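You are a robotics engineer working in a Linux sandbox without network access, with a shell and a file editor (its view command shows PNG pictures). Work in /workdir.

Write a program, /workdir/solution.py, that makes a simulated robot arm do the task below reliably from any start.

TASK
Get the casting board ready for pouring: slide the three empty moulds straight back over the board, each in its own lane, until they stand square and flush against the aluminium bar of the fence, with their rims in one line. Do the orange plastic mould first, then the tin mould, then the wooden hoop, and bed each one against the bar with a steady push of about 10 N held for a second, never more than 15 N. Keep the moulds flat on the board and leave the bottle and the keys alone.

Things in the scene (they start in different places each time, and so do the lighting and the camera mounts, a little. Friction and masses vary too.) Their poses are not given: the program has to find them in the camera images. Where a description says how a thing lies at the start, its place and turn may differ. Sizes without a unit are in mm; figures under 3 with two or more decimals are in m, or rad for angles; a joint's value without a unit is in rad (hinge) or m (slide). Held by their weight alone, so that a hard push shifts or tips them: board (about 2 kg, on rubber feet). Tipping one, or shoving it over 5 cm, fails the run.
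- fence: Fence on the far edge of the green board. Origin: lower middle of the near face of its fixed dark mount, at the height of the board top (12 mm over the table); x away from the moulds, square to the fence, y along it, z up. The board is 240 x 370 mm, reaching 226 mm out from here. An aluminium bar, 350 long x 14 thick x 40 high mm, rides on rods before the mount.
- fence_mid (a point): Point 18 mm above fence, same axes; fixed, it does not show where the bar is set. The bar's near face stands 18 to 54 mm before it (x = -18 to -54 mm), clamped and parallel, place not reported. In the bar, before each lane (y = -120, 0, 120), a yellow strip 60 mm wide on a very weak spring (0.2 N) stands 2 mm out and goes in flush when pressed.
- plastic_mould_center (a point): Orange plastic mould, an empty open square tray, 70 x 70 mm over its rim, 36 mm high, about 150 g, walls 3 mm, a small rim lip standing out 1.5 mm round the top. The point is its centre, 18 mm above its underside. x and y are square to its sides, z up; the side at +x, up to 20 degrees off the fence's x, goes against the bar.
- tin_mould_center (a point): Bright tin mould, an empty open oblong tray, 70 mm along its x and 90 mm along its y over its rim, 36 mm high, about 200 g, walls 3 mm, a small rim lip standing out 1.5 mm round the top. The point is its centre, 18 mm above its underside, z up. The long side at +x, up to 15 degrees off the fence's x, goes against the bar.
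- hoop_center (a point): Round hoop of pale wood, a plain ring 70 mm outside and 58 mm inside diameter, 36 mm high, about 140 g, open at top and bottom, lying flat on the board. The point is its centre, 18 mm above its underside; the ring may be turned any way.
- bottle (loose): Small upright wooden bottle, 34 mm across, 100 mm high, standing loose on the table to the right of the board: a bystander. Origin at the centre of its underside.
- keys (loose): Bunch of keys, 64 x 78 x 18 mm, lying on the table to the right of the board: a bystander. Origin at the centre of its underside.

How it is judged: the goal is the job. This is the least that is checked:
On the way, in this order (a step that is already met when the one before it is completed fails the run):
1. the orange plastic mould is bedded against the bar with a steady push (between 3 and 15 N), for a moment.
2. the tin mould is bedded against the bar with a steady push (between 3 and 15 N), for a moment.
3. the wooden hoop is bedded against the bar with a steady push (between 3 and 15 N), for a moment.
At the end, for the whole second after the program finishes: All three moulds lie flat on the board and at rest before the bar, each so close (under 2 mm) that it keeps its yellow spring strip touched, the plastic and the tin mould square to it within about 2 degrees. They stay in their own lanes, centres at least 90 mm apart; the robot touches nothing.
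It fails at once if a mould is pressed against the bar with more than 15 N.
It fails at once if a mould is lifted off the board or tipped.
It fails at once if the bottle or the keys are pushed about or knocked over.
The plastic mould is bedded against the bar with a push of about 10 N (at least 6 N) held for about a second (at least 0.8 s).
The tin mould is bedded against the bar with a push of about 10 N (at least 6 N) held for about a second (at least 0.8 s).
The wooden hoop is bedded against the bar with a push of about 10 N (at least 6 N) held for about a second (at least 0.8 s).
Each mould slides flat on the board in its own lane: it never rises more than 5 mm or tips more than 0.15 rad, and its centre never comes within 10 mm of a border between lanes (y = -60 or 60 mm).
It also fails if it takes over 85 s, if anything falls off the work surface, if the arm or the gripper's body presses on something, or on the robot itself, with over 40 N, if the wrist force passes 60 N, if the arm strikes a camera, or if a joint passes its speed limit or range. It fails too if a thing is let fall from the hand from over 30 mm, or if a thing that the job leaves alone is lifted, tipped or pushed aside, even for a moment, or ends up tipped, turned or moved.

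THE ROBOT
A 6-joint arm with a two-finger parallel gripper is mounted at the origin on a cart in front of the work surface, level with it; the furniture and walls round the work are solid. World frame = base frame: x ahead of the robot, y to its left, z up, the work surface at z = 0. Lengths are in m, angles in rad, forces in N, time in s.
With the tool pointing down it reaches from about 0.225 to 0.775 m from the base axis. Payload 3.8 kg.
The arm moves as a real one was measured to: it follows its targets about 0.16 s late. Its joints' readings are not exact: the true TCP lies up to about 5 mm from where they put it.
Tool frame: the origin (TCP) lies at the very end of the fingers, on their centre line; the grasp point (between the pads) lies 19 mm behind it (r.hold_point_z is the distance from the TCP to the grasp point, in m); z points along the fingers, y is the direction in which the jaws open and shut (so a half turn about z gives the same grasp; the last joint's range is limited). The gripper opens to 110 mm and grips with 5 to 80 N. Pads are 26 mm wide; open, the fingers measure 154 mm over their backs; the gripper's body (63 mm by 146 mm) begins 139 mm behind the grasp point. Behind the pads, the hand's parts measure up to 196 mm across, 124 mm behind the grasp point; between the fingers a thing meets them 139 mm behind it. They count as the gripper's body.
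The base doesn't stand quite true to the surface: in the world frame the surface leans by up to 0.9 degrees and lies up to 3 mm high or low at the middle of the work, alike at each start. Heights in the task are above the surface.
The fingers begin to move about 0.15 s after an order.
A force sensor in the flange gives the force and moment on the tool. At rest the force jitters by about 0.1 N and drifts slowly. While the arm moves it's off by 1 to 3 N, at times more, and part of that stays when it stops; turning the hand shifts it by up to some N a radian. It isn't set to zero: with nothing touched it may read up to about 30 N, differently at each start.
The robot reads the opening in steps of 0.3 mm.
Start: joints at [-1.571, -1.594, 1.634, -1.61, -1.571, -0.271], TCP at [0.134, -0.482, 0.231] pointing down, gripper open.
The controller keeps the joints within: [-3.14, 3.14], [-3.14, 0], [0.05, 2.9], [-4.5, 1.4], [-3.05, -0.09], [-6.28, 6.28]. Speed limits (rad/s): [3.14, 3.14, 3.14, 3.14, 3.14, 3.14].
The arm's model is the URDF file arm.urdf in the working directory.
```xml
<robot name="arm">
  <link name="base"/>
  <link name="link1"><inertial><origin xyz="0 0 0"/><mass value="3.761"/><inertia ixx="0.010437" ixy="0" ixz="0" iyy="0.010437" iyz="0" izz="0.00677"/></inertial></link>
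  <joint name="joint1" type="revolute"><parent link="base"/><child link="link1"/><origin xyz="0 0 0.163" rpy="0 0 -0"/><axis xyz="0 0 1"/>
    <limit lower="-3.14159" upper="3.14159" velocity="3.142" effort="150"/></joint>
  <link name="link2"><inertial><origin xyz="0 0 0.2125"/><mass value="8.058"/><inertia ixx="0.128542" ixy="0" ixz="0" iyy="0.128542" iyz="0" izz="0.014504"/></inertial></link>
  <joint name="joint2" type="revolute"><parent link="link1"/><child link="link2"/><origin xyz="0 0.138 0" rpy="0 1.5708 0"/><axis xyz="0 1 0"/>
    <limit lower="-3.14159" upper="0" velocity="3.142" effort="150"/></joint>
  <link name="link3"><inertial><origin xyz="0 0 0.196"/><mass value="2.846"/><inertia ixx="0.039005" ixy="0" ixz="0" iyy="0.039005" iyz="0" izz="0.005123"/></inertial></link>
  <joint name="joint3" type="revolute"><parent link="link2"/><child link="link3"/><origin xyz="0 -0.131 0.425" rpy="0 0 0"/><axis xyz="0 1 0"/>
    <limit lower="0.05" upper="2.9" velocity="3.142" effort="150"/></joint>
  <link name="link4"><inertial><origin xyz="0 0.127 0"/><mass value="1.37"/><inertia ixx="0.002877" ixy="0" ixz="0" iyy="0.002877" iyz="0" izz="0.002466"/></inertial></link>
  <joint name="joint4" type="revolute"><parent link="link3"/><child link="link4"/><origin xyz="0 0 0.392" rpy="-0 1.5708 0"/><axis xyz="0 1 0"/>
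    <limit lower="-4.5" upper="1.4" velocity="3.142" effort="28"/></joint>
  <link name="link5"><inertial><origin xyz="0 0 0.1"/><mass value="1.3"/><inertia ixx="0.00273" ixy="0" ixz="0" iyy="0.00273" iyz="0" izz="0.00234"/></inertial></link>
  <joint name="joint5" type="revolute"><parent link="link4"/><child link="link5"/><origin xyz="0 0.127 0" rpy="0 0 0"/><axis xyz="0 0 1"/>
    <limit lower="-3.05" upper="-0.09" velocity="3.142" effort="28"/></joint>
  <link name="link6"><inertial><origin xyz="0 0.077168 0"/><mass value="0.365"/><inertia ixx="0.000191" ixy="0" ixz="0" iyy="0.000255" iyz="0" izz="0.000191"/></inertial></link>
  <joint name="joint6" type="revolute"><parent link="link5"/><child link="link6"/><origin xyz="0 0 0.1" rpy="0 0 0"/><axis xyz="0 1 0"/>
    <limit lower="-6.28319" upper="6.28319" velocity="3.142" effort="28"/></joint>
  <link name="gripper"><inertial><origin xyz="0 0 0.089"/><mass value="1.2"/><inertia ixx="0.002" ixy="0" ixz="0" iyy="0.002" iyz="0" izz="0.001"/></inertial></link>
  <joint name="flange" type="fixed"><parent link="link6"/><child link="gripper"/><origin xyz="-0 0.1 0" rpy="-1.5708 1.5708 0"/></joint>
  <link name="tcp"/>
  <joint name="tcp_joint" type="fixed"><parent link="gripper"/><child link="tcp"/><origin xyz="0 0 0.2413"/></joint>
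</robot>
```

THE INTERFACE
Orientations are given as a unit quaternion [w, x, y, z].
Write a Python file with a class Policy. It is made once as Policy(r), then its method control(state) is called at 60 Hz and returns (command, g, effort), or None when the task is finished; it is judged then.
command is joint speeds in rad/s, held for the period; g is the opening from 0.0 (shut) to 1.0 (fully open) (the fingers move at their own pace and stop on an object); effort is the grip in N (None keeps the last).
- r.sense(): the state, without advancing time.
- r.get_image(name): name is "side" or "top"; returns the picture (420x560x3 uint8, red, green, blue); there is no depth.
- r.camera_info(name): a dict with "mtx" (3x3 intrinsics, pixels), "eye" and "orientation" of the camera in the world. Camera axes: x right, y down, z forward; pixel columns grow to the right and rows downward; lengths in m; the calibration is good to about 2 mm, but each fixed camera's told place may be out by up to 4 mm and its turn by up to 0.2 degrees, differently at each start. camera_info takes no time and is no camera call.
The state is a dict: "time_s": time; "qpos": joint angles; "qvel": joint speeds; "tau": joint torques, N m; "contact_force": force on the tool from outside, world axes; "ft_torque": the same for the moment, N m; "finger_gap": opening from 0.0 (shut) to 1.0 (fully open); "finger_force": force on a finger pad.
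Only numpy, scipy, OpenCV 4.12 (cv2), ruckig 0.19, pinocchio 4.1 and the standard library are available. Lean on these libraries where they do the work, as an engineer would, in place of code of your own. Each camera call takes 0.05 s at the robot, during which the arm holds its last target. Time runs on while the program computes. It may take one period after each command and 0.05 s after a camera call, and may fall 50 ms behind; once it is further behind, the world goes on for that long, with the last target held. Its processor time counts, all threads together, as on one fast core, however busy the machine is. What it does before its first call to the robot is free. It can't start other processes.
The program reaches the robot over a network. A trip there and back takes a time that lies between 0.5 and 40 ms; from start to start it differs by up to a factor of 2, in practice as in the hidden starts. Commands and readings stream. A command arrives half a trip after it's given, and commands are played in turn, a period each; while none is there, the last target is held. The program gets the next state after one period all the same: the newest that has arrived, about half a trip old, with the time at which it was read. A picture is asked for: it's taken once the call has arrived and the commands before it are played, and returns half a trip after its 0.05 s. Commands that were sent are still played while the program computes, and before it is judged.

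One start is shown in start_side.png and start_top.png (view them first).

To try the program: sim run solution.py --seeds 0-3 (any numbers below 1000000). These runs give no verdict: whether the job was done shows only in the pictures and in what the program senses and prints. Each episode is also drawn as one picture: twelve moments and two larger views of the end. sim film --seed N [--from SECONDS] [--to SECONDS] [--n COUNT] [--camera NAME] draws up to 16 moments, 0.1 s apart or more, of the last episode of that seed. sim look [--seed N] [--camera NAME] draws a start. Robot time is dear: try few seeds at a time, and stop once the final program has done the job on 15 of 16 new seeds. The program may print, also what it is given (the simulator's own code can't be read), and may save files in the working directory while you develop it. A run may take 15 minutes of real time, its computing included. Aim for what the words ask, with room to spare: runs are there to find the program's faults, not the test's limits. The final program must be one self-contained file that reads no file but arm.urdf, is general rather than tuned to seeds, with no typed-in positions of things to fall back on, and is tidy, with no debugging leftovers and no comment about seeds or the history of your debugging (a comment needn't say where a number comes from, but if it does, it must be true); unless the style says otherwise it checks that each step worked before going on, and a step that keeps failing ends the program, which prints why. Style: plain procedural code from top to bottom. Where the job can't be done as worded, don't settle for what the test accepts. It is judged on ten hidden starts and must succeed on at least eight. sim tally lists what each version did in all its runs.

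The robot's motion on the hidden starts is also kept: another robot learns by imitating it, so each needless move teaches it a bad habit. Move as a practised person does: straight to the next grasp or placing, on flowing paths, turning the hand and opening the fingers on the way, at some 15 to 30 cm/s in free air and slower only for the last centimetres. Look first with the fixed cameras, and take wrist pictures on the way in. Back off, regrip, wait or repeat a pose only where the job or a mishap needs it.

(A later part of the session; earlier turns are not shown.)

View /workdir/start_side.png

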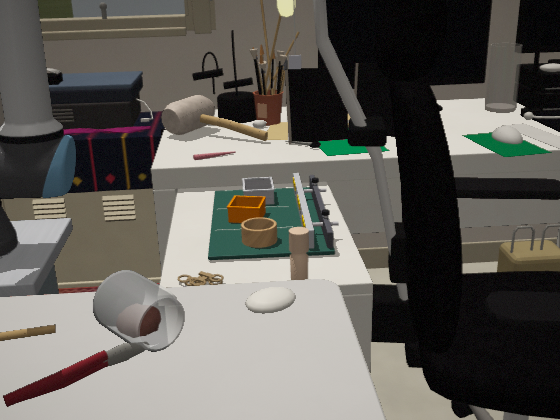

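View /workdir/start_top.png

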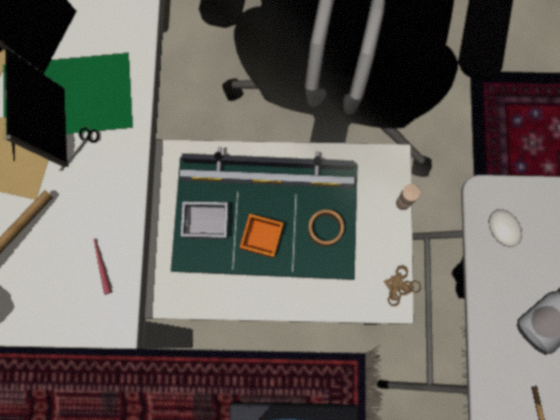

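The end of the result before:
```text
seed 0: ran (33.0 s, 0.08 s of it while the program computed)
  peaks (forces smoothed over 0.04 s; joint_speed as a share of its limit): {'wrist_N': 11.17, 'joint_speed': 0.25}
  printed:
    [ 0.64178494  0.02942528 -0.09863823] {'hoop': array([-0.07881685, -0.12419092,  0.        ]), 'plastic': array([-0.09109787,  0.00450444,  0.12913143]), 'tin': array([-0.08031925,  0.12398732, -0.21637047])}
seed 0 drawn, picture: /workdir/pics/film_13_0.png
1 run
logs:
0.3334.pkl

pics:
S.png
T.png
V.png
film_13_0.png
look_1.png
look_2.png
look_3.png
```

View /workdir/pics/film_13_0.png

```bash
cd /workdir; cat > show.py <<'E'
import pickle,sys,numpy as np,cv2
L,p=pickle.load(open(sys.argv[1],'rb'))
np.set_printoptions(suppress=True,linewidth=200)
ks=[k for k in('plastic','tin','hoop','end') if k in p]
cv2.imwrite('pics/H.png',np.vstack([np.hstack([cv2.resize(p[k][0][100:320,140:440,::-1],None,fx=2,fy=2,interpolation=2),cv2.resize(p[k][1][70:290,120:420,::-1],None,fx=2,fy=2,interpolation=2)]) for k in ks]))
for i in range(0,len(L),int(sys.argv[2])):
    r=L[i]; print('%5.2f %2d'%(r[0],r[-1]),(r[1:5]*[1e3,1e3,1e3,57.3]).round(2),(r[5:8]*1e3).round(2),r[9:12].round(1),r[12:15].round(2),round(r[15]*110,1))
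E
python3 show.py logs/0.3334.pkl 8
```

View /workdir/pics/H.png

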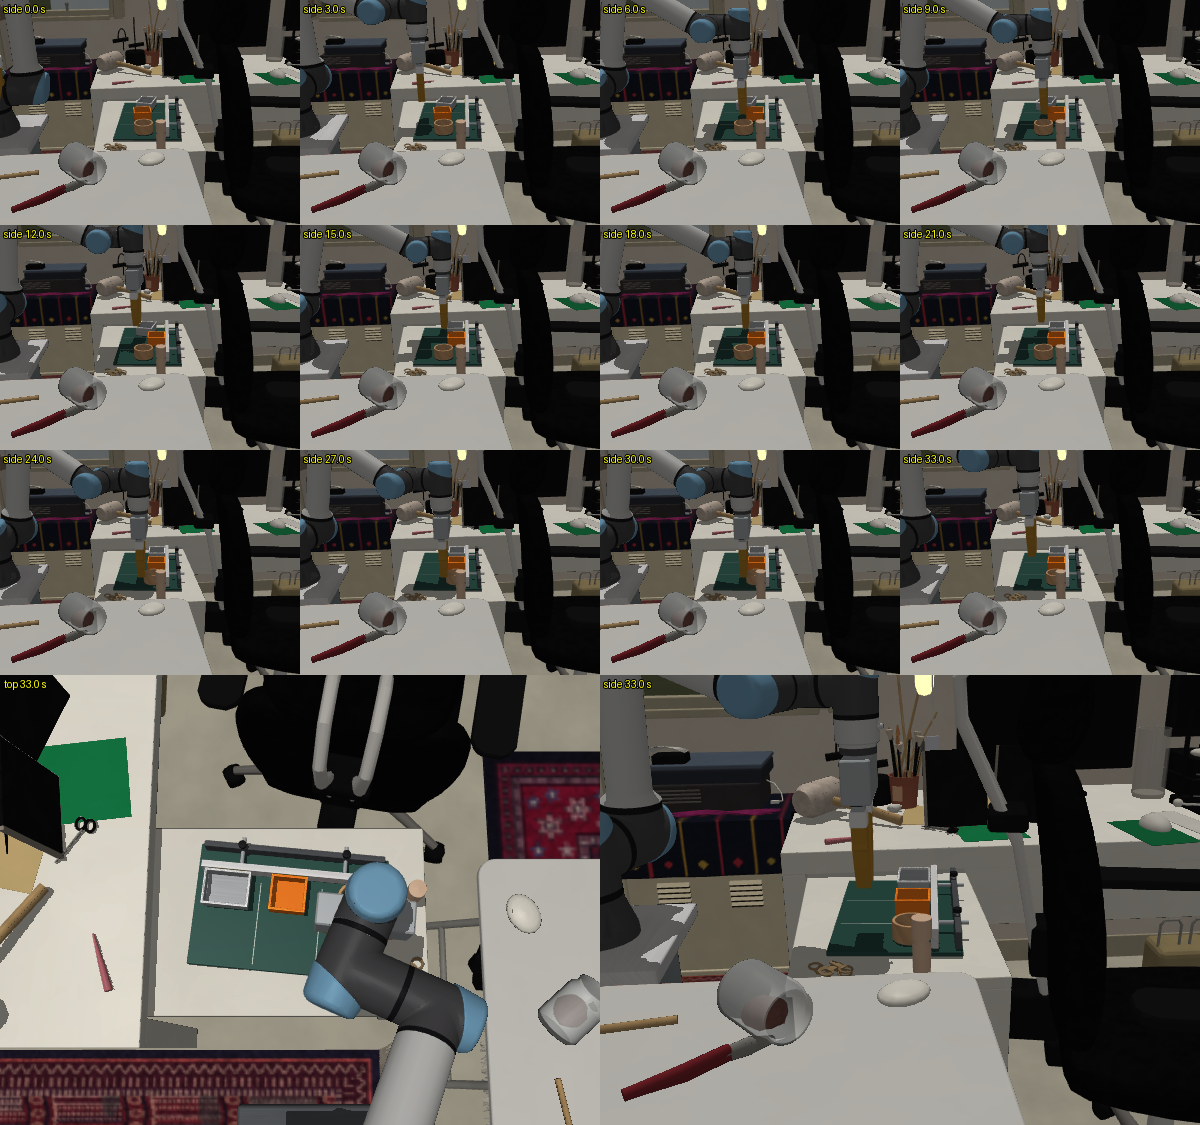

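```text
 0.15  0 [-455.22 -558.75  231.11  -68.84] [-455.22 -558.75  231.11] [  3.1   7.4 -11.8] [ 0.24 -0.24 -0.07] 109.9
 0.28  0 [-455.02 -558.4   231.08  -68.78] [-455.21 -558.74  231.1 ] [  3.2   7.1 -11.6] [ 0.23 -0.24 -0.06] 109.9
 0.42  0 [-451.37 -552.25  230.66  -67.7 ] [-454.76 -557.97  231.02] [  2.5   6.5 -11.8] [ 0.15 -0.2  -0.07] 71.4
 0.55  0 [-441.48 -535.56  229.5   -64.76] [-451.18 -551.91  230.53] [  1.9   6.2 -12.4] [ 0.1  -0.13 -0.07] 38.8
 0.68  0 [-425.44 -508.49  227.63  -59.99] [-441.98 -536.64  229.52] [  0.4   6.6 -11.9] [ 0.12 -0.09 -0.07] 36.2
 0.82  0 [-406.53 -476.6   225.42  -54.38] [-426.92 -511.74  227.9 ] [  0.2   6.6 -11.3] [ 0.19 -0.14 -0.07] 36.0
 0.95  0 [-387.53 -444.54  223.2   -48.74] [-408.74 -481.48  225.9 ] [  0.3   6.1 -12.2] [ 0.24 -0.14 -0.07] 36.0
 1.08  0 [-368.52 -412.48  220.98  -43.1 ] [-389.83 -449.81  223.73] [ -0.4   7.5 -11.6] [ 0.27 -0.13 -0.06] 36.0
 1.22  0 [-349.52 -380.42  218.76  -37.46] [-370.82 -417.85  221.48] [  0.1   7.  -12.6] [ 0.28 -0.11 -0.06] 36.0
 1.35  0 [-330.52 -348.36  216.54  -31.81] [-351.8  -385.84  219.23] [ -2.    6.5 -13. ] [ 0.28 -0.06 -0.07] 36.0
 1.48  0 [-311.52 -316.3   214.32  -26.17] [-332.79 -353.83  216.97] [ -2.4   6.1 -11.6] [ 0.28 -0.03 -0.05] 36.0
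 1.62  0 [-292.52 -284.24  212.1   -20.53] [-313.8  -321.82  214.73] [ -3.2   5.7 -11.3] [ 0.26 -0.01 -0.06] 36.0
 1.75  0 [-273.53 -252.18  209.81  -14.9 ] [-294.82 -289.84  212.5 ] [ -3.8   5.7 -12.7] [ 0.29  0.05 -0.06] 36.0
 1.88  0 [-254.85 -220.05  206.4    -9.45] [-275.88 -257.84  210.11] [ -3.9   4.1 -12.1] [ 0.25  0.06 -0.06] 36.0
 2.02  0 [-236.86 -187.87  200.63   -4.42] [-257.22 -225.79  206.74] [ -5.    3.7 -11.5] [ 0.25  0.1  -0.06] 36.0
 2.15  0 [-219.87 -155.84  191.85    0.05] [-239.18 -193.69  201.24] [ -5.9   3.7 -12. ] [ 0.22  0.12 -0.06] 36.0
 2.28  0 [-204.42 -124.37  179.19    3.74] [-222.1  -161.71  192.84] [ -4.9   3.7 -11.2] [ 0.24  0.12 -0.05] 36.0
 2.42  0 [-191.35  -94.45  161.82    6.29] [-206.46 -130.23  180.69] [ -5.4   2.2 -11.4] [ 0.21  0.13 -0.06] 36.0
 2.55  0 [-182.9   -71.32  143.01    7.31] [-193.32 -100.49  164.22] [ -5.4   2.  -11.7] [ 0.26  0.08 -0.05] 36.0
 2.68  0 [-177.78  -54.22  125.38    7.4 ] [-184.46  -76.55  146.21] [ -6.    1.6 -12.3] [ 0.24  0.13 -0.06] 36.0
 2.82  0 [-171.21  -31.55  101.24    7.4 ] [-178.15  -57.05  127.67] [ -5.8   1.2 -11. ] [ 0.12  0.2  -0.07] 36.0
 2.95  0 [-164.83  -11.45   74.96    7.4 ] [-171.49  -35.3   104.64] [ -5.6   1.8 -10.8] [ 0.21  0.17 -0.06] 36.0
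 3.08  0 [-161.08   -4.8    51.81    7.4 ] [-165.55  -16.34   79.34] [ -5.4   3.2 -11.5] [ 0.34  0.14 -0.06] 36.0
 3.22  0 [-158.12   -4.2    35.04    7.4 ] [-161.7    -7.38   56.15] [ -5.9   1.6 -11.3] [ 0.26  0.15 -0.06] 36.0
 3.35  0 [-151.02   -3.28   30.1     7.4 ] [-158.27   -4.74   39.26] [ -6.4   1.  -12. ] [ 0.18  0.23 -0.06] 36.0
 3.48  0 [-143.9    -2.35   30.      7.4 ] [-152.01   -3.48   32.1 ] [ -6.7   2.2 -11.9] [ 0.19  0.2  -0.06] 36.0
 3.62  0 [-138.47   -1.64   30.      7.26] [-145.26   -2.55   30.41] [ -6.5   1.2 -12.7] [ 0.17  0.18 -0.07] 36.0
 3.75  0 [-132.05   -0.73   30.      6.27] [-139.49   -1.72   30.02] [ -7.7   1.8 -12.2] [ 0.21  0.63 -0.06] 36.0
 3.88  0 [-125.45    0.2    30.      5.14] [-133.17   -0.86   29.97] [ -6.8   1.5 -12.1] [ 0.22  0.47 -0.05] 36.0
 4.02  0 [-118.85    1.14   30.      4.02] [-126.63    0.07   29.95] [ -7.5   2.8 -12.1] [ 0.25  0.42 -0.06] 36.0
 4.15  0 [-112.25    2.07   30.      2.91] [-120.04    1.     29.94] [ -6.9   2.4 -12.2] [ 0.24  0.4  -0.06] 36.0
 4.28  0 [-105.65    3.     30.      1.79] [-113.45    1.94   29.94] [ -6.6   2.2 -12.8] [ 0.24  0.4  -0.06] 36.0
 4.42  0 [-99.06   3.93  30.     0.68] [-106.84    2.87   29.93] [ -7.2   2.8 -12.5] [ 0.26  0.39 -0.06] 36.0
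 4.55  0 [-94.66   4.49  30.     0.01] [-100.37    3.77   29.93] [ -6.2   3.1 -12.3] [ 0.25  0.36 -0.06] 36.0
 4.68  0 [-94.08   4.5   30.     0.  ] [-96.06   4.32  29.93] [ -6.9   2.3 -11.9] [ 0.25  0.34 -0.08] 36.0
 4.82  1 [-93.68   4.5   30.     0.  ] [-94.55   4.49  29.9 ] [ -6.7   2.7 -12.5] [ 0.25  0.38 -0.06] 36.0
 4.95  1 [-93.28   4.5   30.     0.  ] [-93.93   4.51  29.9 ] [ -6.7   2.9 -12.5] [ 0.24  0.4  -0.07] 36.0
 5.08  1 [-92.88   4.5   30.     0.  ] [-93.49   4.53  29.91] [ -6.8   2.6 -12.4] [ 0.24  0.4  -0.06] 36.0
 5.22  1 [-92.48   4.5   30.     0.  ] [-93.07   4.52  29.92] [ -6.9   2.3 -12. ] [ 0.22  0.4  -0.07] 36.0
 5.35  1 [-92.08   4.5   30.     0.  ] [-92.68   4.53  29.91] [ -6.8   2.9 -11.9] [ 0.23  0.41 -0.06] 36.0
 5.48  1 [-91.68   4.5   30.     0.  ] [-92.28   4.52  29.91] [ -6.8   2.5 -12.3] [ 0.23  0.41 -0.06] 36.0
 5.62  1 [-91.28   4.5   30.     0.  ] [-91.88   4.53  29.92] [ -7.    2.6 -12.1] [ 0.22  0.41 -0.07] 36.0
 5.75  1 [-90.88   4.5   30.     0.  ] [-91.48   4.52  29.91] [ -6.6   2.4 -12.4] [ 0.22  0.4  -0.07] 36.0
 5.88  1 [-90.48   4.5   30.     0.  ] [-91.07   4.52  29.91] [ -6.6   2.5 -12.2] [ 0.24  0.39 -0.06] 36.0
 6.02  1 [-90.08   4.5   30.     0.  ] [-90.67   4.52  29.92] [ -6.7   2.8 -12.4] [ 0.23  0.39 -0.07] 36.0
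 6.15  1 [-89.68   4.5   30.     0.  ] [-90.27   4.53  29.91] [ -6.4   2.7 -12.6] [ 0.23  0.39 -0.06] 36.0
 6.28  1 [-89.28   4.5   30.     0.  ] [-89.87   4.52  29.91] [ -6.9   2.7 -12.8] [ 0.24  0.37 -0.07] 36.0
 6.42  1 [-88.88   4.5   30.     0.  ] [-89.48   4.52  29.91] [ -6.5   2.8 -12.7] [ 0.24  0.39 -0.07] 36.0
 6.55  1 [-88.48   4.5   30.     0.  ] [-89.07   4.53  29.91] [ -6.6   2.6 -12.4] [ 0.24  0.39 -0.06] 36.0
 6.68  1 [-88.08   4.5   30.     0.  ] [-88.68   4.51  29.91] [ -6.3   2.8 -12.4] [ 0.25  0.39 -0.06] 36.0
 6.82  1 [-87.68   4.5   30.     0.  ] [-88.28   4.52  29.91] [ -6.6   3.  -12.6] [ 0.25  0.41 -0.06] 36.0
 6.95  1 [-87.28   4.5   30.     0.  ] [-87.88   4.52  29.91] [ -6.9   3.1 -12.1] [ 0.24  0.41 -0.07] 36.0
 7.08  1 [-86.88   4.5   30.     0.  ] [-87.48   4.52  29.91] [ -6.7   2.9 -12.6] [ 0.25  0.42 -0.07] 36.0
 7.22  1 [-86.48   4.5   30.     0.  ] [-87.09   4.53  29.91] [ -7.    3.1 -12.4] [ 0.25  0.43 -0.06] 36.0
 7.35  1 [-86.08   4.5   30.     0.  ] [-86.68   4.52  29.91] [ -6.6   3.2 -12.2] [ 0.24  0.43 -0.06] 36.0
 7.48  1 [-85.68   4.5   30.     0.  ] [-86.3    4.52  29.9 ] [ -6.4   2.9 -12.6] [ 0.23  0.43 -0.06] 36.0
 7.62  1 [-85.28   4.5   30.     0.  ] [-85.89   4.52  29.91] [ -6.5   3.1 -12.4] [ 0.24  0.41 -0.05] 36.0
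 7.75  1 [-84.88   4.5   30.     0.  ] [-85.64   4.48  29.83] [ -8.    2.7 -12.7] [ 0.16  0.92 -0.05] 36.0
 7.88  2 [-84.63   4.5   30.     0.  ] [-85.47   4.45  29.71] [ -9.4   1.9 -12.2] [ 0.07  1.45 -0.04] 36.0
 8.02  2 [-84.63   4.5   30.     0.  ] [-85.38   4.42  29.63] [-10.2   1.9 -12.1] [ 0.05  1.74 -0.04] 36.0
 8.15  2 [-84.63   4.5   30.     0.  ] [-85.37   4.43  29.61] [-10.4   2.3 -12.1] [ 0.04  1.81 -0.03] 36.0
 8.28  2 [-84.63   4.5   30.     0.  ] [-85.37   4.42  29.6 ] [-10.6   2.  -12.3] [ 0.03  1.82 -0.03] 36.0
 8.42  3 [-84.58   4.5   30.     0.  ] [-85.37   4.42  29.6 ] [-10.4   2.1 -12.2] [ 0.04  1.84 -0.04] 36.0
 8.55  3 [-84.49   4.5   30.     0.  ] [-85.34   4.42  29.59] [-10.9   2.  -12.2] [ 0.04  1.93 -0.04] 36.0
 8.68  3 [-84.42   4.5   30.     0.  ] [-85.32   4.42  29.57] [-11.1   1.9 -12.3] [-0.    2.01 -0.03] 36.0
 8.82  3 [-84.34   4.5   30.     0.  ] [-85.28   4.41  29.55] [-11.7   2.  -12.3] [-0.    2.14 -0.02] 36.0
 8.95  3 [-84.27   4.5   30.     0.  ] [-85.25   4.4   29.53] [-12.1   1.9 -11.7] [ 0.    2.28 -0.03] 36.0
 9.08  3 [-84.21   4.5   30.     0.  ] [-85.22   4.4   29.51] [-12.4   1.6 -11.8] [-0.02  2.38 -0.03] 36.0
 9.22  3 [-84.15   4.5   30.     0.  ] [-85.2   4.4  29.5] [-12.6   1.3 -11.5] [-0.02  2.48 -0.03] 36.0
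 9.35  3 [-84.1   4.5  30.    0. ] [-85.17   4.39  29.48] [-12.6   1.5 -11.6] [-0.02  2.57 -0.03] 36.0
 9.48  3 [-84.04   4.5   30.     0.  ] [-85.15   4.39  29.47] [-13.    1.5 -11.4] [-0.02  2.68 -0.02] 36.0
 9.62  3 [-84.    4.5  30.    0. ] [-85.13   4.38  29.46] [-13.4   1.4 -11.2] [-0.02  2.78 -0.03] 36.0
 9.75  3 [-83.96   4.5   30.     0.  ] [-85.11   4.39  29.46] [-13.9   1.1 -11. ] [-0.02  2.88 -0.02] 36.0
 9.88  3 [-83.92   4.5   30.     0.  ] [-85.09   4.39  29.45] [-13.9   1.1 -11.1] [-0.03  2.96 -0.03] 36.0
10.02  3 [-83.88   4.5   30.     0.  ] [-85.08   4.39  29.44] [-14.5   1.1 -10.5] [-0.03  3.03 -0.02] 36.0
10.15  3 [-83.85   4.5   30.     0.  ] [-85.06   4.39  29.44] [-14.4   1.2 -10.6] [-0.03  3.09 -0.03] 36.0
10.28  3 [-83.82   4.5   30.     0.  ] [-85.05   4.39  29.43] [-14.3   1.5 -10.5] [-0.02  3.16 -0.03] 36.0
10.42  3 [-83.79   4.5   30.     0.  ] [-85.03   4.38  29.44] [-14.9   1.1 -10.1] [-0.03  3.23 -0.03] 36.0
10.55  3 [-83.77   4.5   30.     0.  ] [-85.02   4.39  29.43] [-14.8   1.3 -10.3] [-0.02  3.26 -0.03] 36.0
10.68  3 [-83.75   4.5   30.     0.  ] [-85.01   4.38  29.43] [-14.9   1.3 -10.1] [-0.01  3.31 -0.03] 36.0
10.82  3 [-83.72   4.5   30.     0.  ] [-85.     4.38  29.42] [-15.3   1.2 -10.1] [-0.01  3.36 -0.02] 36.0
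11.06 10 [-83.82   4.5   30.     0.  ] [-84.99   4.39  29.42] [-15.2   0.9 -10. ] [-0.01  3.41 -0.02] 36.0
11.19 10 [-87.74   4.5   30.     0.  ] [-85.21   4.36  29.47] [-12.3   1.4 -11.4] [-0.09  2.38 -0.02] 36.0
11.32 10 [-95.86   4.5   31.7    0.  ] [-87.87   4.48  30.  ] [ -5.6   2.4 -12.4] [ 0.2   0.08 -0.06] 36.0
11.46 10 [-100.16    4.51   42.71   -0.  ] [-94.63   4.51  32.27] [ -4.7   2.4 -13.2] [ 0.21  0.17 -0.05] 36.0
11.59 10 [-102.94    6.39   60.52   -0.17] [-99.29   4.63  42.25] [ -5.7   3.  -12.3] [ 0.2   0.16 -0.06] 36.0
11.72 10 [-107.72   16.55   70.67   -1.11] [-102.37    6.95   57.38] [ -4.8   1.6 -11.3] [ 0.1   0.11 -0.06] 36.0
11.86 10 [-115.61   38.06   72.99   -3.08] [-107.01   16.47   67.99] [ -5.5   1.3 -11.2] [ 0.04  0.12 -0.06] 36.0
11.99 10 [-126.28   68.15   73.     -5.84] [-114.48   36.27   71.93] [ -4.7   2.  -11.9] [ 0.08  0.09 -0.06] 36.0
12.12 10 [-137.26   99.15   73.     -8.68] [-124.36   64.15   72.8 ] [ -4.2   2.3 -12.2] [ 0.18  0.09 -0.05] 36.0
12.26 10 [-145.72  123.36   71.89  -10.91] [-134.92   93.9    72.94] [ -5.4   5.  -12. ] [ 0.32  0.15 -0.07] 36.0
12.39 10 [-149.32  135.79   64.16  -12.06] [-143.38  118.1    71.46] [ -5.6   4.8 -12.1] [ 0.39  0.15 -0.06] 36.0
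12.53 10 [-148.74  138.96   47.91  -12.39] [-147.79  132.28   64.23] [ -5.3   5.3 -11.1] [ 0.38  0.15 -0.06] 36.0
12.66 10 [-145.39  138.29   33.19  -12.4 ] [-148.1   137.5    50.01] [ -4.3   4.4 -11.2] [ 0.31  0.11 -0.06] 36.0
12.79 10 [-137.69  136.6    30.02  -12.4 ] [-145.34  137.94   36.7 ] [ -5.    5.  -12.7] [ 0.29  0.14 -0.06] 36.0
12.93 10 [-131.33  135.2    30.    -12.4 ] [-138.9   136.77   31.44] [ -4.6   3.8 -12.2] [ 0.23  0.07 -0.06] 36.0
13.06 10 [-125.88  133.84   30.    -11.79] [-132.52  135.44   30.31] [ -4.5   4.4 -11.8] [ 0.25  0.08 -0.07] 36.0
13.19 10 [-119.62  131.83   30.     -9.4 ] [-126.99  134.07   29.98] [ -7.4   4.8 -10.6] [ 0.39  0.89 -0.09] 36.0
13.32 10 [-113.27  129.78   30.     -6.93] [-120.85  132.16   29.92] [ -7.5   3.5 -11.4] [ 0.28  0.79 -0.1 ] 36.0
13.46 10 [-106.92  127.75   30.     -4.49] [-114.54  130.13   29.89] [ -7.5   4.  -11.8] [ 0.24  0.67 -0.1 ] 36.0
13.59 10 [-100.57  125.73   30.     -2.09] [-108.18  128.08   29.86] [ -6.5   3.1 -12.6] [ 0.22  0.59 -0.09] 36.0
13.72 10 [-95.22 124.13  30.    -0.17] [-101.86  126.08   29.85] [ -7.2   3.  -12.7] [ 0.19  0.57 -0.08] 36.0
13.86 10 [-94.18 123.99  30.     0.  ] [-96.87 124.56  29.83] [ -7.3   2.6 -12. ] [ 0.18  0.55 -0.07] 36.0
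13.99 11 [-93.78 123.99  30.     0.  ] [-94.89 124.08  29.83] [ -7.8   2.8 -11.8] [ 0.2   0.61 -0.09] 36.0
14.12 11 [-93.38 123.99  30.     0.  ] [-94.19 123.99  29.83] [ -7.7   3.  -12.4] [ 0.21  0.63 -0.08] 36.0
14.26 11 [-92.98 123.99  30.     0.  ] [-93.72 123.98  29.83] [ -7.8   2.8 -12.3] [ 0.22  0.64 -0.08] 36.0
14.39 11 [-92.58 123.99  30.     0.  ] [-93.31 123.99  29.83] [ -7.8   2.8 -12.3] [ 0.23  0.65 -0.08] 36.0
14.53 11 [-92.18 123.99  30.     0.  ] [-92.91 123.99  29.83] [ -7.8   2.7 -12. ] [ 0.24  0.63 -0.07] 36.0
14.66 11 [-91.78 123.99  30.     0.  ] [-92.5  124.    29.84] [ -7.8   2.6 -12.6] [ 0.24  0.64 -0.07] 36.0
14.79 11 [-91.38 123.99  30.     0.  ] [-92.11 124.    29.83] [ -7.6   2.6 -12.6] [ 0.25  0.64 -0.07] 36.0
14.93 11 [-90.98 123.99  30.     0.  ] [-91.71 124.    29.83] [ -7.2   2.5 -12.7] [ 0.25  0.63 -0.06] 36.0
15.06 11 [-90.58 123.99  30.     0.  ] [-91.31 124.01  29.83] [ -7.5   3.  -12.5] [ 0.25  0.64 -0.07] 36.0
15.19 11 [-90.18 123.99  30.     0.  ] [-90.91 124.    29.84] [ -7.5   2.8 -12.3] [ 0.25  0.65 -0.06] 36.0
15.32 11 [-89.78 123.99  30.     0.  ] [-90.51 124.01  29.83] [ -7.5   2.5 -12.4] [ 0.25  0.64 -0.07] 36.0
15.46 11 [-89.38 123.99  30.     0.  ] [-90.11 124.    29.83] [ -7.4   2.6 -12.2] [ 0.25  0.64 -0.07] 36.0
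15.59 11 [-88.98 123.99  30.     0.  ] [-89.71 124.    29.83] [ -7.6   2.2 -12.4] [ 0.25  0.63 -0.06] 36.0
15.72 11 [-88.58 123.99  30.     0.  ] [-89.31 124.01  29.83] [ -7.1   2.5 -12.5] [ 0.25  0.62 -0.07] 36.0
15.86 11 [-88.18 123.99  30.     0.  ] [-88.91 124.01  29.84] [ -7.4   2.6 -12.6] [ 0.25  0.62 -0.07] 36.0
15.99 11 [-87.78 123.99  30.     0.  ] [-88.51 124.    29.83] [ -7.6   2.9 -12.5] [ 0.27  0.62 -0.07] 36.0
16.12 11 [-87.38 123.99  30.     0.  ] [-88.11 124.01  29.83] [ -7.2   3.  -12.8] [ 0.27  0.63 -0.07] 36.0
16.26 11 [-86.98 123.99  30.     0.  ] [-87.71 124.    29.83] [ -7.4   3.  -12.5] [ 0.26  0.63 -0.07] 36.0
16.39 11 [-86.58 123.99  30.     0.  ] [-87.32 124.01  29.82] [ -7.8   2.7 -12.3] [ 0.26  0.67 -0.06] 36.0
16.52 11 [-86.18 123.99  30.     0.  ] [-86.92 124.01  29.83] [ -7.6   3.  -12.4] [ 0.26  0.65 -0.06] 36.0
16.66 11 [-85.78 123.99  30.     0.  ] [-86.53 124.    29.82] [ -7.5   2.9 -12.6] [ 0.27  0.66 -0.06] 36.0
16.79 11 [-85.38 123.99  30.     0.  ] [-86.13 124.    29.82] [ -7.6   2.7 -13.2] [ 0.26  0.66 -0.06] 36.0
16.93 11 [-84.98 123.99  30.     0.  ] [-85.75 124.    29.81] [ -7.6   2.6 -12.8] [ 0.22  0.8  -0.07] 36.0
17.06 11 [-84.58 123.99  30.     0.  ] [-85.54 123.94  29.71] [ -9.2   2.2 -12.1] [ 0.1   1.3  -0.04] 36.0
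17.19 12 [-84.48 123.99  30.     0.  ] [-85.34 123.92  29.66] [-11.    1.7 -11.1] [ 0.05  1.87 -0.04] 36.0
17.32 12 [-84.48 123.99  30.     0.  ] [-85.29 123.92  29.64] [-11.8   1.6 -11.2] [ 0.04  2.1  -0.04] 36.0
17.46 12 [-84.48 123.99  30.     0.  ] [-85.28 123.92  29.64] [-11.9   1.7 -10.8] [ 0.04  2.15 -0.04] 36.0
17.59 12 [-84.48 123.99  30.     0.  ] [-85.28 123.92  29.64] [-11.8   1.7 -10.8] [ 0.03  2.15 -0.04] 36.0
17.73 13 [-84.41 123.99  30.     0.  ] [-85.27 123.93  29.64] [-12.3   1.7 -11. ] [ 0.03  2.18 -0.04] 36.0
17.86 13 [-84.33 123.99  30.     0.  ] [-85.23 123.92  29.63] [-12.2   1.7 -10.9] [ 0.02  2.26 -0.04] 36.0
17.99 13 [-84.26 123.99  30.     0.  ] [-85.2  123.92  29.62] [-12.6   1.6 -10.3] [ 0.02  2.4  -0.03] 36.0
18.12 13 [-84.2  123.99  30.     0.  ] [-85.17 123.91  29.61] [-12.9   1.6 -10.2] [ 0.01  2.48 -0.04] 36.0
18.26 13 [-84.14 123.99  30.     0.  ] [-85.14 123.92  29.6 ] [-13.3   1.3  -9.9] [ 0.01  2.61 -0.03] 36.0
18.39 13 [-84.08 123.99  30.     0.  ] [-85.11 123.92  29.59] [-13.6   1.   -9.8] [ 0.    2.72 -0.04] 36.0
18.52 13 [-84.03 123.99  30.     0.  ] [-85.08 123.91  29.59] [-13.9   1.1  -9.5] [-0.01  2.81 -0.04] 36.0
18.66 13 [-83.98 123.99  30.     0.  ] [-85.06 123.92  29.59] [-14.    1.2  -9.9] [-0.01  2.9  -0.04] 36.0
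18.79 13 [-83.94 123.99  30.     0.  ] [-85.04 123.92  29.58] [-14.4   1.   -9.4] [-0.01  2.99 -0.03] 36.0
18.93 13 [-83.89 123.99  30.     0.  ] [-85.02 123.91  29.56] [-14.7   0.9  -9.3] [-0.04  3.04 -0.03] 36.0
19.06 13 [-83.85 123.99  30.     0.  ] [-85.   123.91  29.56] [-15.    0.8  -8.9] [-0.03  3.13 -0.03] 36.0
19.19 13 [-83.82 123.99  30.     0.  ] [-84.98 123.92  29.57] [-15.    1.   -9.1] [-0.03  3.19 -0.02] 36.0
19.32 13 [-83.78 123.99  30.     0.  ] [-84.96 123.91  29.56] [-15.2   1.1  -9.1] [-0.03  3.26 -0.03] 36.0
19.46 13 [-83.75 123.99  30.     0.  ] [-84.95 123.92  29.55] [-15.5   0.9  -8.7] [-0.03  3.33 -0.03] 36.0
19.59 13 [-83.72 123.99  30.     0.  ] [-84.94 123.92  29.54] [-15.7   0.9  -8.8] [-0.02  3.39 -0.03] 36.0
19.73 13 [-83.69 123.99  30.     0.  ] [-84.91 123.9   29.54] [-15.6   0.9  -8.6] [-0.05  3.42 -0.03] 36.0
19.86 13 [-83.67 123.99  30.     0.  ] [-84.9  123.91  29.54] [-15.7   0.9  -8.3] [-0.05  3.47 -0.03] 36.0
19.99 13 [-83.64 123.99  30.     0.  ] [-84.89 123.91  29.54] [-15.7   0.9  -8.5] [-0.05  3.51 -0.02] 36.0
20.23 20 [-83.63 123.99  30.     0.  ] [-84.89 123.91  29.52] [-16.    0.8  -8.4] [-0.05  3.59 -0.02] 36.0
20.37 20 [-84.33 123.99  30.     0.  ] [-84.89 123.91  29.53] [-16.1   0.7  -8.1] [-0.05  3.55 -0.03] 36.0
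20.50 20 [-90.63 123.99  30.11   0.  ] [-85.56 123.95  29.69] [ -7.    2.  -12.1] [ 0.06  0.81 -0.02] 36.0
20.63 20 [-98.06 123.99  34.4    0.  ] [-90.21 123.97  30.34] [ -4.8   2.4 -13. ] [ 0.21  0.12 -0.06] 36.0
20.77 20 [-100.93  123.84   49.61    0.  ] [-96.62 123.98  34.92] [ -6.1   2.9 -13. ] [ 0.23  0.18 -0.06] 36.0
20.90 20 [-103.55  119.3    65.32    0.  ] [-100.25  123.48   47.92] [ -5.7   3.  -13.3] [ 0.28  0.16 -0.07] 36.0
21.03 20 [-106.94  104.5    72.28    0.  ] [-102.92  118.91   62.19] [ -5.5   3.8 -11.9] [ 0.36  0.12 -0.06] 36.0
21.17 20 [-111.64   77.95   73.      0.  ] [-106.28  105.15   70.15] [ -5.1   4.3 -10.9] [ 0.4   0.12 -0.06] 36.0
21.30 20 [-117.31   45.39   73.      0.  ] [-110.74   80.68   72.49] [ -6.3   4.6 -12.3] [ 0.34  0.16 -0.07] 36.0
21.43 20 [-123.02   12.55   73.      0.  ] [-116.02   49.91   72.98] [ -5.8   3.8 -12.2] [ 0.27  0.13 -0.07] 36.0
21.57 20 [-128.74  -20.29   73.      0.  ] [-121.63   17.48   73.07] [ -5.3   3.8 -12.4] [ 0.23  0.14 -0.06] 36.0
21.70 20 [-134.45  -53.13   73.      0.  ] [-127.3   -15.27   73.09] [ -5.9   2.6 -11.8] [ 0.23  0.14 -0.06] 36.0
21.83 20 [-140.05  -85.29   73.      0.  ] [-133.    -48.06   73.06] [ -4.8   3.6 -11.4] [ 0.21  0.15 -0.06] 36.0
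21.97 20 [-144.05 -109.4    71.38    0.  ] [-138.51  -79.56   72.98] [ -6.4   3.  -11.6] [ 0.14  0.19 -0.06] 36.0
22.10 20 [-145.1  -121.33   62.54    0.  ] [-142.59 -104.01   70.95] [ -5.7   1.6 -10.6] [ 0.07  0.2  -0.06] 36.0
22.23 20 [-143.58 -124.17   45.43    0.  ] [-144.11 -117.85   62.73] [ -6.6   2.1 -10.3] [ 0.1   0.22 -0.07] 36.0
22.37 20 [-139.66 -124.19   32.2     0.  ] [-143.25 -122.84   47.88] [ -6.    3.8 -11.6] [ 0.19  0.2  -0.06] 36.0
22.50 20 [-131.44 -124.19   30.      0.  ] [-139.74 -123.84   35.58] [ -6.    2.7 -12.3] [ 0.21  0.22 -0.07] 36.0
22.63 20 [-125.33 -124.19   30.      0.  ] [-132.84 -124.11   31.2 ] [ -6.    2.3 -12.3] [ 0.21  0.13 -0.06] 36.0
22.77 20 [-119.59 -124.19   30.      0.  ] [-126.49 -124.19   30.24] [ -6.    2.9 -11.4] [ 0.23  0.15 -0.07] 36.0
22.90 20 [-112.96 -124.19   30.      0.  ] [-120.62 -124.22   29.98] [ -7.3   3.1 -11.3] [ 0.21  0.63 -0.07] 36.0
23.03 20 [-106.29 -124.19   30.      0.  ] [-114.16 -124.19   29.94] [ -7.5   2.2 -11.7] [ 0.23  0.58 -0.07] 36.0
23.17 20 [ -99.63 -124.19   30.      0.  ] [-107.53 -124.19   29.93] [ -7.3   3.1 -12.6] [ 0.26  0.51 -0.07] 36.0
23.30 20 [ -93.01 -124.19   30.      0.  ] [-100.87 -124.18   29.91] [ -6.8   3.1 -11.9] [ 0.26  0.49 -0.07] 36.0
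23.43 20 [ -89.47 -124.19   30.      0.  ] [ -94.47 -124.18   29.92] [ -6.7   2.9 -11.9] [ 0.25  0.43 -0.06] 36.0
23.57 20 [ -89.   -124.19   30.      0.  ] [ -90.74 -124.18   29.88] [ -6.2   2.5 -12.3] [ 0.23  0.47 -0.06] 36.0
23.70 21 [ -88.6  -124.19   30.      0.  ] [ -89.47 -124.17   29.87] [ -7.1   2.1 -11.7] [ 0.23  0.52 -0.07] 36.0
23.83 21 [ -88.2  -124.19   30.      0.  ] [ -88.88 -124.17   29.89] [ -6.8   2.2 -12.3] [ 0.22  0.51 -0.07] 36.0
23.97 21 [ -87.8  -124.19   30.      0.  ] [ -88.45 -124.17   29.89] [ -7.1   2.5 -12.6] [ 0.23  0.5  -0.06] 36.0
24.10 21 [ -87.4  -124.19   30.      0.  ] [ -88.04 -124.16   29.89] [ -6.8   2.3 -12.7] [ 0.24  0.49 -0.06] 36.0
24.23 21 [ -87.   -124.19   30.      0.  ] [ -87.64 -124.16   29.88] [ -6.7   2.4 -12.5] [ 0.23  0.48 -0.05] 36.0
24.37 21 [ -86.6  -124.19   30.      0.  ] [ -87.25 -124.16   29.88] [ -6.6   2.5 -12.4] [ 0.23  0.47 -0.05] 36.0
24.50 21 [ -86.2  -124.19   30.      0.  ] [ -86.84 -124.17   29.88] [ -6.9   2.1 -12.5] [ 0.23  0.49 -0.05] 36.0
24.63 21 [ -85.8  -124.19   30.      0.  ] [ -86.44 -124.17   29.88] [ -6.9   2.7 -12.5] [ 0.25  0.48 -0.06] 36.0
24.77 21 [ -85.4  -124.19   30.      0.  ] [ -86.04 -124.16   29.88] [ -7.2   2.6 -12.4] [ 0.25  0.5  -0.07] 36.0
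24.90 21 [ -85.   -124.19   30.      0.  ] [ -85.64 -124.16   29.88] [ -7.1   2.6 -12.3] [ 0.24  0.49 -0.06] 36.0
25.03 21 [ -84.6  -124.19   30.      0.  ] [ -85.24 -124.16   29.88] [ -6.9   2.8 -12.4] [ 0.24  0.48 -0.06] 36.0
25.17 21 [ -84.2  -124.19   30.      0.  ] [ -84.83 -124.16   29.89] [ -7.    2.7 -12.7] [ 0.24  0.47 -0.06] 36.0
25.30 21 [ -83.8  -124.19   30.      0.  ] [ -84.43 -124.16   29.89] [ -7.    2.6 -12.5] [ 0.26  0.48 -0.07] 36.0
25.43 21 [ -83.4  -124.19   30.      0.  ] [ -84.04 -124.16   29.88] [ -6.9   2.8 -12.3] [ 0.25  0.47 -0.06] 36.0
25.57 21 [ -83.   -124.19   30.      0.  ] [ -83.65 -124.16   29.88] [ -6.8   2.4 -12.7] [ 0.24  0.48 -0.07] 36.0
25.70 21 [ -82.6  -124.19   30.      0.  ] [ -83.24 -124.16   29.89] [ -7.    2.4 -11.9] [ 0.24  0.47 -0.06] 36.0
25.83 21 [ -82.2  -124.19   30.      0.  ] [ -82.85 -124.16   29.88] [ -6.8   2.5 -11.9] [ 0.25  0.48 -0.06] 36.0
25.97 21 [ -81.8  -124.19   30.      0.  ] [ -82.44 -124.16   29.88] [ -7.1   2.5 -11.7] [ 0.23  0.47 -0.06] 36.0
26.10 21 [ -81.4  -124.19   30.      0.  ] [ -82.04 -124.16   29.88] [ -6.9   2.5 -11.5] [ 0.23  0.47 -0.06] 36.0
26.23 21 [ -81.   -124.19   30.      0.  ] [ -81.64 -124.16   29.88] [ -7.    2.3 -12. ] [ 0.24  0.51 -0.07] 36.0
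26.37 21 [ -80.6  -124.19   30.      0.  ] [ -81.26 -124.16   29.87] [ -7.    2.2 -12.2] [ 0.24  0.5  -0.07] 36.0
26.50 21 [ -80.2  -124.19   30.      0.  ] [ -80.85 -124.15   29.87] [ -7.3   2.4 -12. ] [ 0.24  0.51 -0.07] 36.0
26.63 21 [ -79.8  -124.19   30.      0.  ] [ -80.45 -124.16   29.88] [ -7.2   2.4 -12.6] [ 0.23  0.51 -0.06] 36.0
26.77 21 [ -79.4  -124.19   30.      0.  ] [ -80.05 -124.17   29.88] [ -7.    2.  -12.6] [ 0.23  0.51 -0.07] 36.0
26.90 21 [ -79.   -124.19   30.      0.  ] [ -79.66 -124.16   29.87] [ -7.3   1.8 -12.4] [ 0.22  0.52 -0.07] 36.0
27.03 21 [ -78.6  -124.19   30.      0.  ] [ -79.39 -124.15   29.81] [ -8.4   2.1 -11.8] [ 0.3   0.99 -0.06] 36.0
27.17 22 [ -78.45 -124.19   30.      0.  ] [ -79.18 -124.14   29.74] [ -9.9   2.4 -11.7] [ 0.36  1.47 -0.06] 36.0
27.30 22 [ -78.45 -124.19   30.      0.  ] [ -79.09 -124.14   29.72] [-10.4   2.5 -11.4] [ 0.38  1.7  -0.07] 36.0
27.43 22 [ -78.45 -124.19   30.      0.  ] [ -79.08 -124.14   29.71] [-10.5   2.6 -11.2] [ 0.38  1.75 -0.06] 36.0
27.57 22 [ -78.45 -124.19   30.      0.  ] [ -79.09 -124.13   29.7 ] [-10.7   2.3 -11. ] [ 0.38  1.76 -0.06] 36.0
27.70 23 [ -78.38 -124.19   30.      0.  ] [ -79.07 -124.14   29.71] [-10.7   2.3 -11.2] [ 0.4   1.78 -0.05] 36.0
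27.83 23 [ -78.3  -124.19   30.      0.  ] [ -79.04 -124.14   29.69] [-11.4   2.6 -11.2] [ 0.4   1.87 -0.05] 36.0
27.97 23 [ -78.22 -124.19   30.      0.  ] [ -79.   -124.14   29.68] [-11.7   2.3 -11.1] [ 0.4   1.99 -0.05] 36.0
28.10 23 [ -78.15 -124.19   30.      0.  ] [ -78.97 -124.14   29.67] [-11.8   2.4 -10.5] [ 0.42  2.12 -0.05] 36.0
28.23 23 [ -78.09 -124.19   30.      0.  ] [ -78.93 -124.14   29.66] [-12.2   2.4 -10.7] [ 0.42  2.23 -0.05] 36.0
28.37 23 [ -78.02 -124.19   30.      0.  ] [ -78.9  -124.13   29.66] [-12.8   2.4 -10.3] [ 0.44  2.33 -0.06] 36.0
28.50 23 [ -77.97 -124.19   30.      0.  ] [ -78.86 -124.13   29.65] [-12.8   2.2 -10.3] [ 0.44  2.43 -0.04] 36.0
28.63 23 [ -77.91 -124.19   30.      0.  ] [ -78.84 -124.13   29.64] [-12.9   2.5 -10. ] [ 0.46  2.52 -0.04] 36.0
28.77 23 [ -77.86 -124.19   30.      0.  ] [ -78.81 -124.13   29.63] [-13.4   2.4  -9.9] [ 0.47  2.62 -0.05] 36.0
28.90 23 [ -77.81 -124.19   30.      0.  ] [ -78.79 -124.14   29.62] [-13.7   2.3  -9.7] [ 0.47  2.7  -0.04] 36.0
29.03 23 [ -77.77 -124.19   30.      0.  ] [ -78.76 -124.13   29.61] [-13.8   2.4  -9.7] [ 0.5   2.76 -0.04] 36.0
29.17 23 [ -77.73 -124.19   30.      0.  ] [ -78.74 -124.13   29.61] [-14.1   2.4  -9.7] [ 0.5   2.85 -0.05] 36.0
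29.30 23 [ -77.69 -124.19   30.      0.  ] [ -78.72 -124.14   29.6 ] [-14.1   2.6  -9.8] [ 0.51  2.92 -0.04] 36.0
29.43 23 [ -77.65 -124.19   30.      0.  ] [ -78.71 -124.14   29.59] [-14.6   2.4  -9.2] [ 0.52  2.98 -0.03] 36.0
29.57 23 [ -77.62 -124.19   30.      0.  ] [ -78.69 -124.13   29.59] [-14.7   2.3  -9.3] [ 0.52  3.05 -0.03] 36.0
29.70 23 [ -77.59 -124.19   30.      0.  ] [ -78.67 -124.13   29.58] [-14.7   2.5  -9.5] [ 0.52  3.09 -0.03] 36.0
29.83 23 [ -77.56 -124.19   30.      0.  ] [ -78.67 -124.13   29.57] [-15.2   2.5  -9.3] [ 0.54  3.15 -0.04] 36.0
29.97 23 [ -77.54 -124.19   30.      0.  ] [ -78.64 -124.13   29.58] [-15.    2.8  -9. ] [ 0.54  3.2  -0.03] 36.0
30.21 30 [ -77.51 -124.19   30.      0.  ] [ -78.63 -124.13   29.56] [-15.4   2.5  -9. ] [ 0.54  3.27 -0.03] 36.0
30.34 30 [ -77.92 -124.19   30.      0.  ] [ -78.63 -124.14   29.57] [-15.2   2.6  -8.8] [ 0.54  3.26 -0.04] 36.0
30.48 30 [ -83.49 -124.19   30.04    0.  ] [ -79.14 -124.2    29.67] [ -9.1   2.4 -11.7] [ 0.3   1.33 -0.05] 36.0
30.61 30 [ -92.03 -124.19   33.41    0.  ] [ -83.29 -124.2    30.2 ] [ -4.6   2.6 -12.2] [ 0.21  0.07 -0.05] 36.0
30.74 30 [ -98.12 -124.19   47.95    0.  ] [ -90.76 -124.14   33.99] [ -6.2   3.5 -12.8] [ 0.23  0.17 -0.06] 36.0
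30.88 30 [-105.64 -124.19   71.99    0.  ] [ -97.36 -124.17   47.16] [ -5.8   2.5 -12.7] [ 0.2   0.14 -0.05] 36.0
31.01 30 [-112.81 -124.19   94.95    0.  ] [-104.35 -124.25   68.74] [ -5.3   3.  -12.6] [ 0.22  0.13 -0.05] 36.0
31.14 30 [-116.76 -124.19  107.58    0.  ] [-110.95 -124.31   90.45] [ -5.7   2.7 -10.8] [ 0.21  0.17 -0.05] 36.0
31.27 30 [-117.51 -124.19  109.99    0.  ] [-115.24 -124.29  104.09] [ -5.3   3.2 -12.1] [ 0.23  0.17 -0.06] 36.0
31.41 30 [-117.51 -124.19  110.      0.  ] [-116.92 -124.23  108.8 ] [ -5.4   2.9 -11.7] [ 0.22  0.15 -0.05] 36.0
31.54 30 [-117.51 -124.19  110.      0.  ] [-117.38 -124.2   109.77] [ -5.5   2.8 -11.9] [ 0.22  0.14 -0.06] 36.0
```

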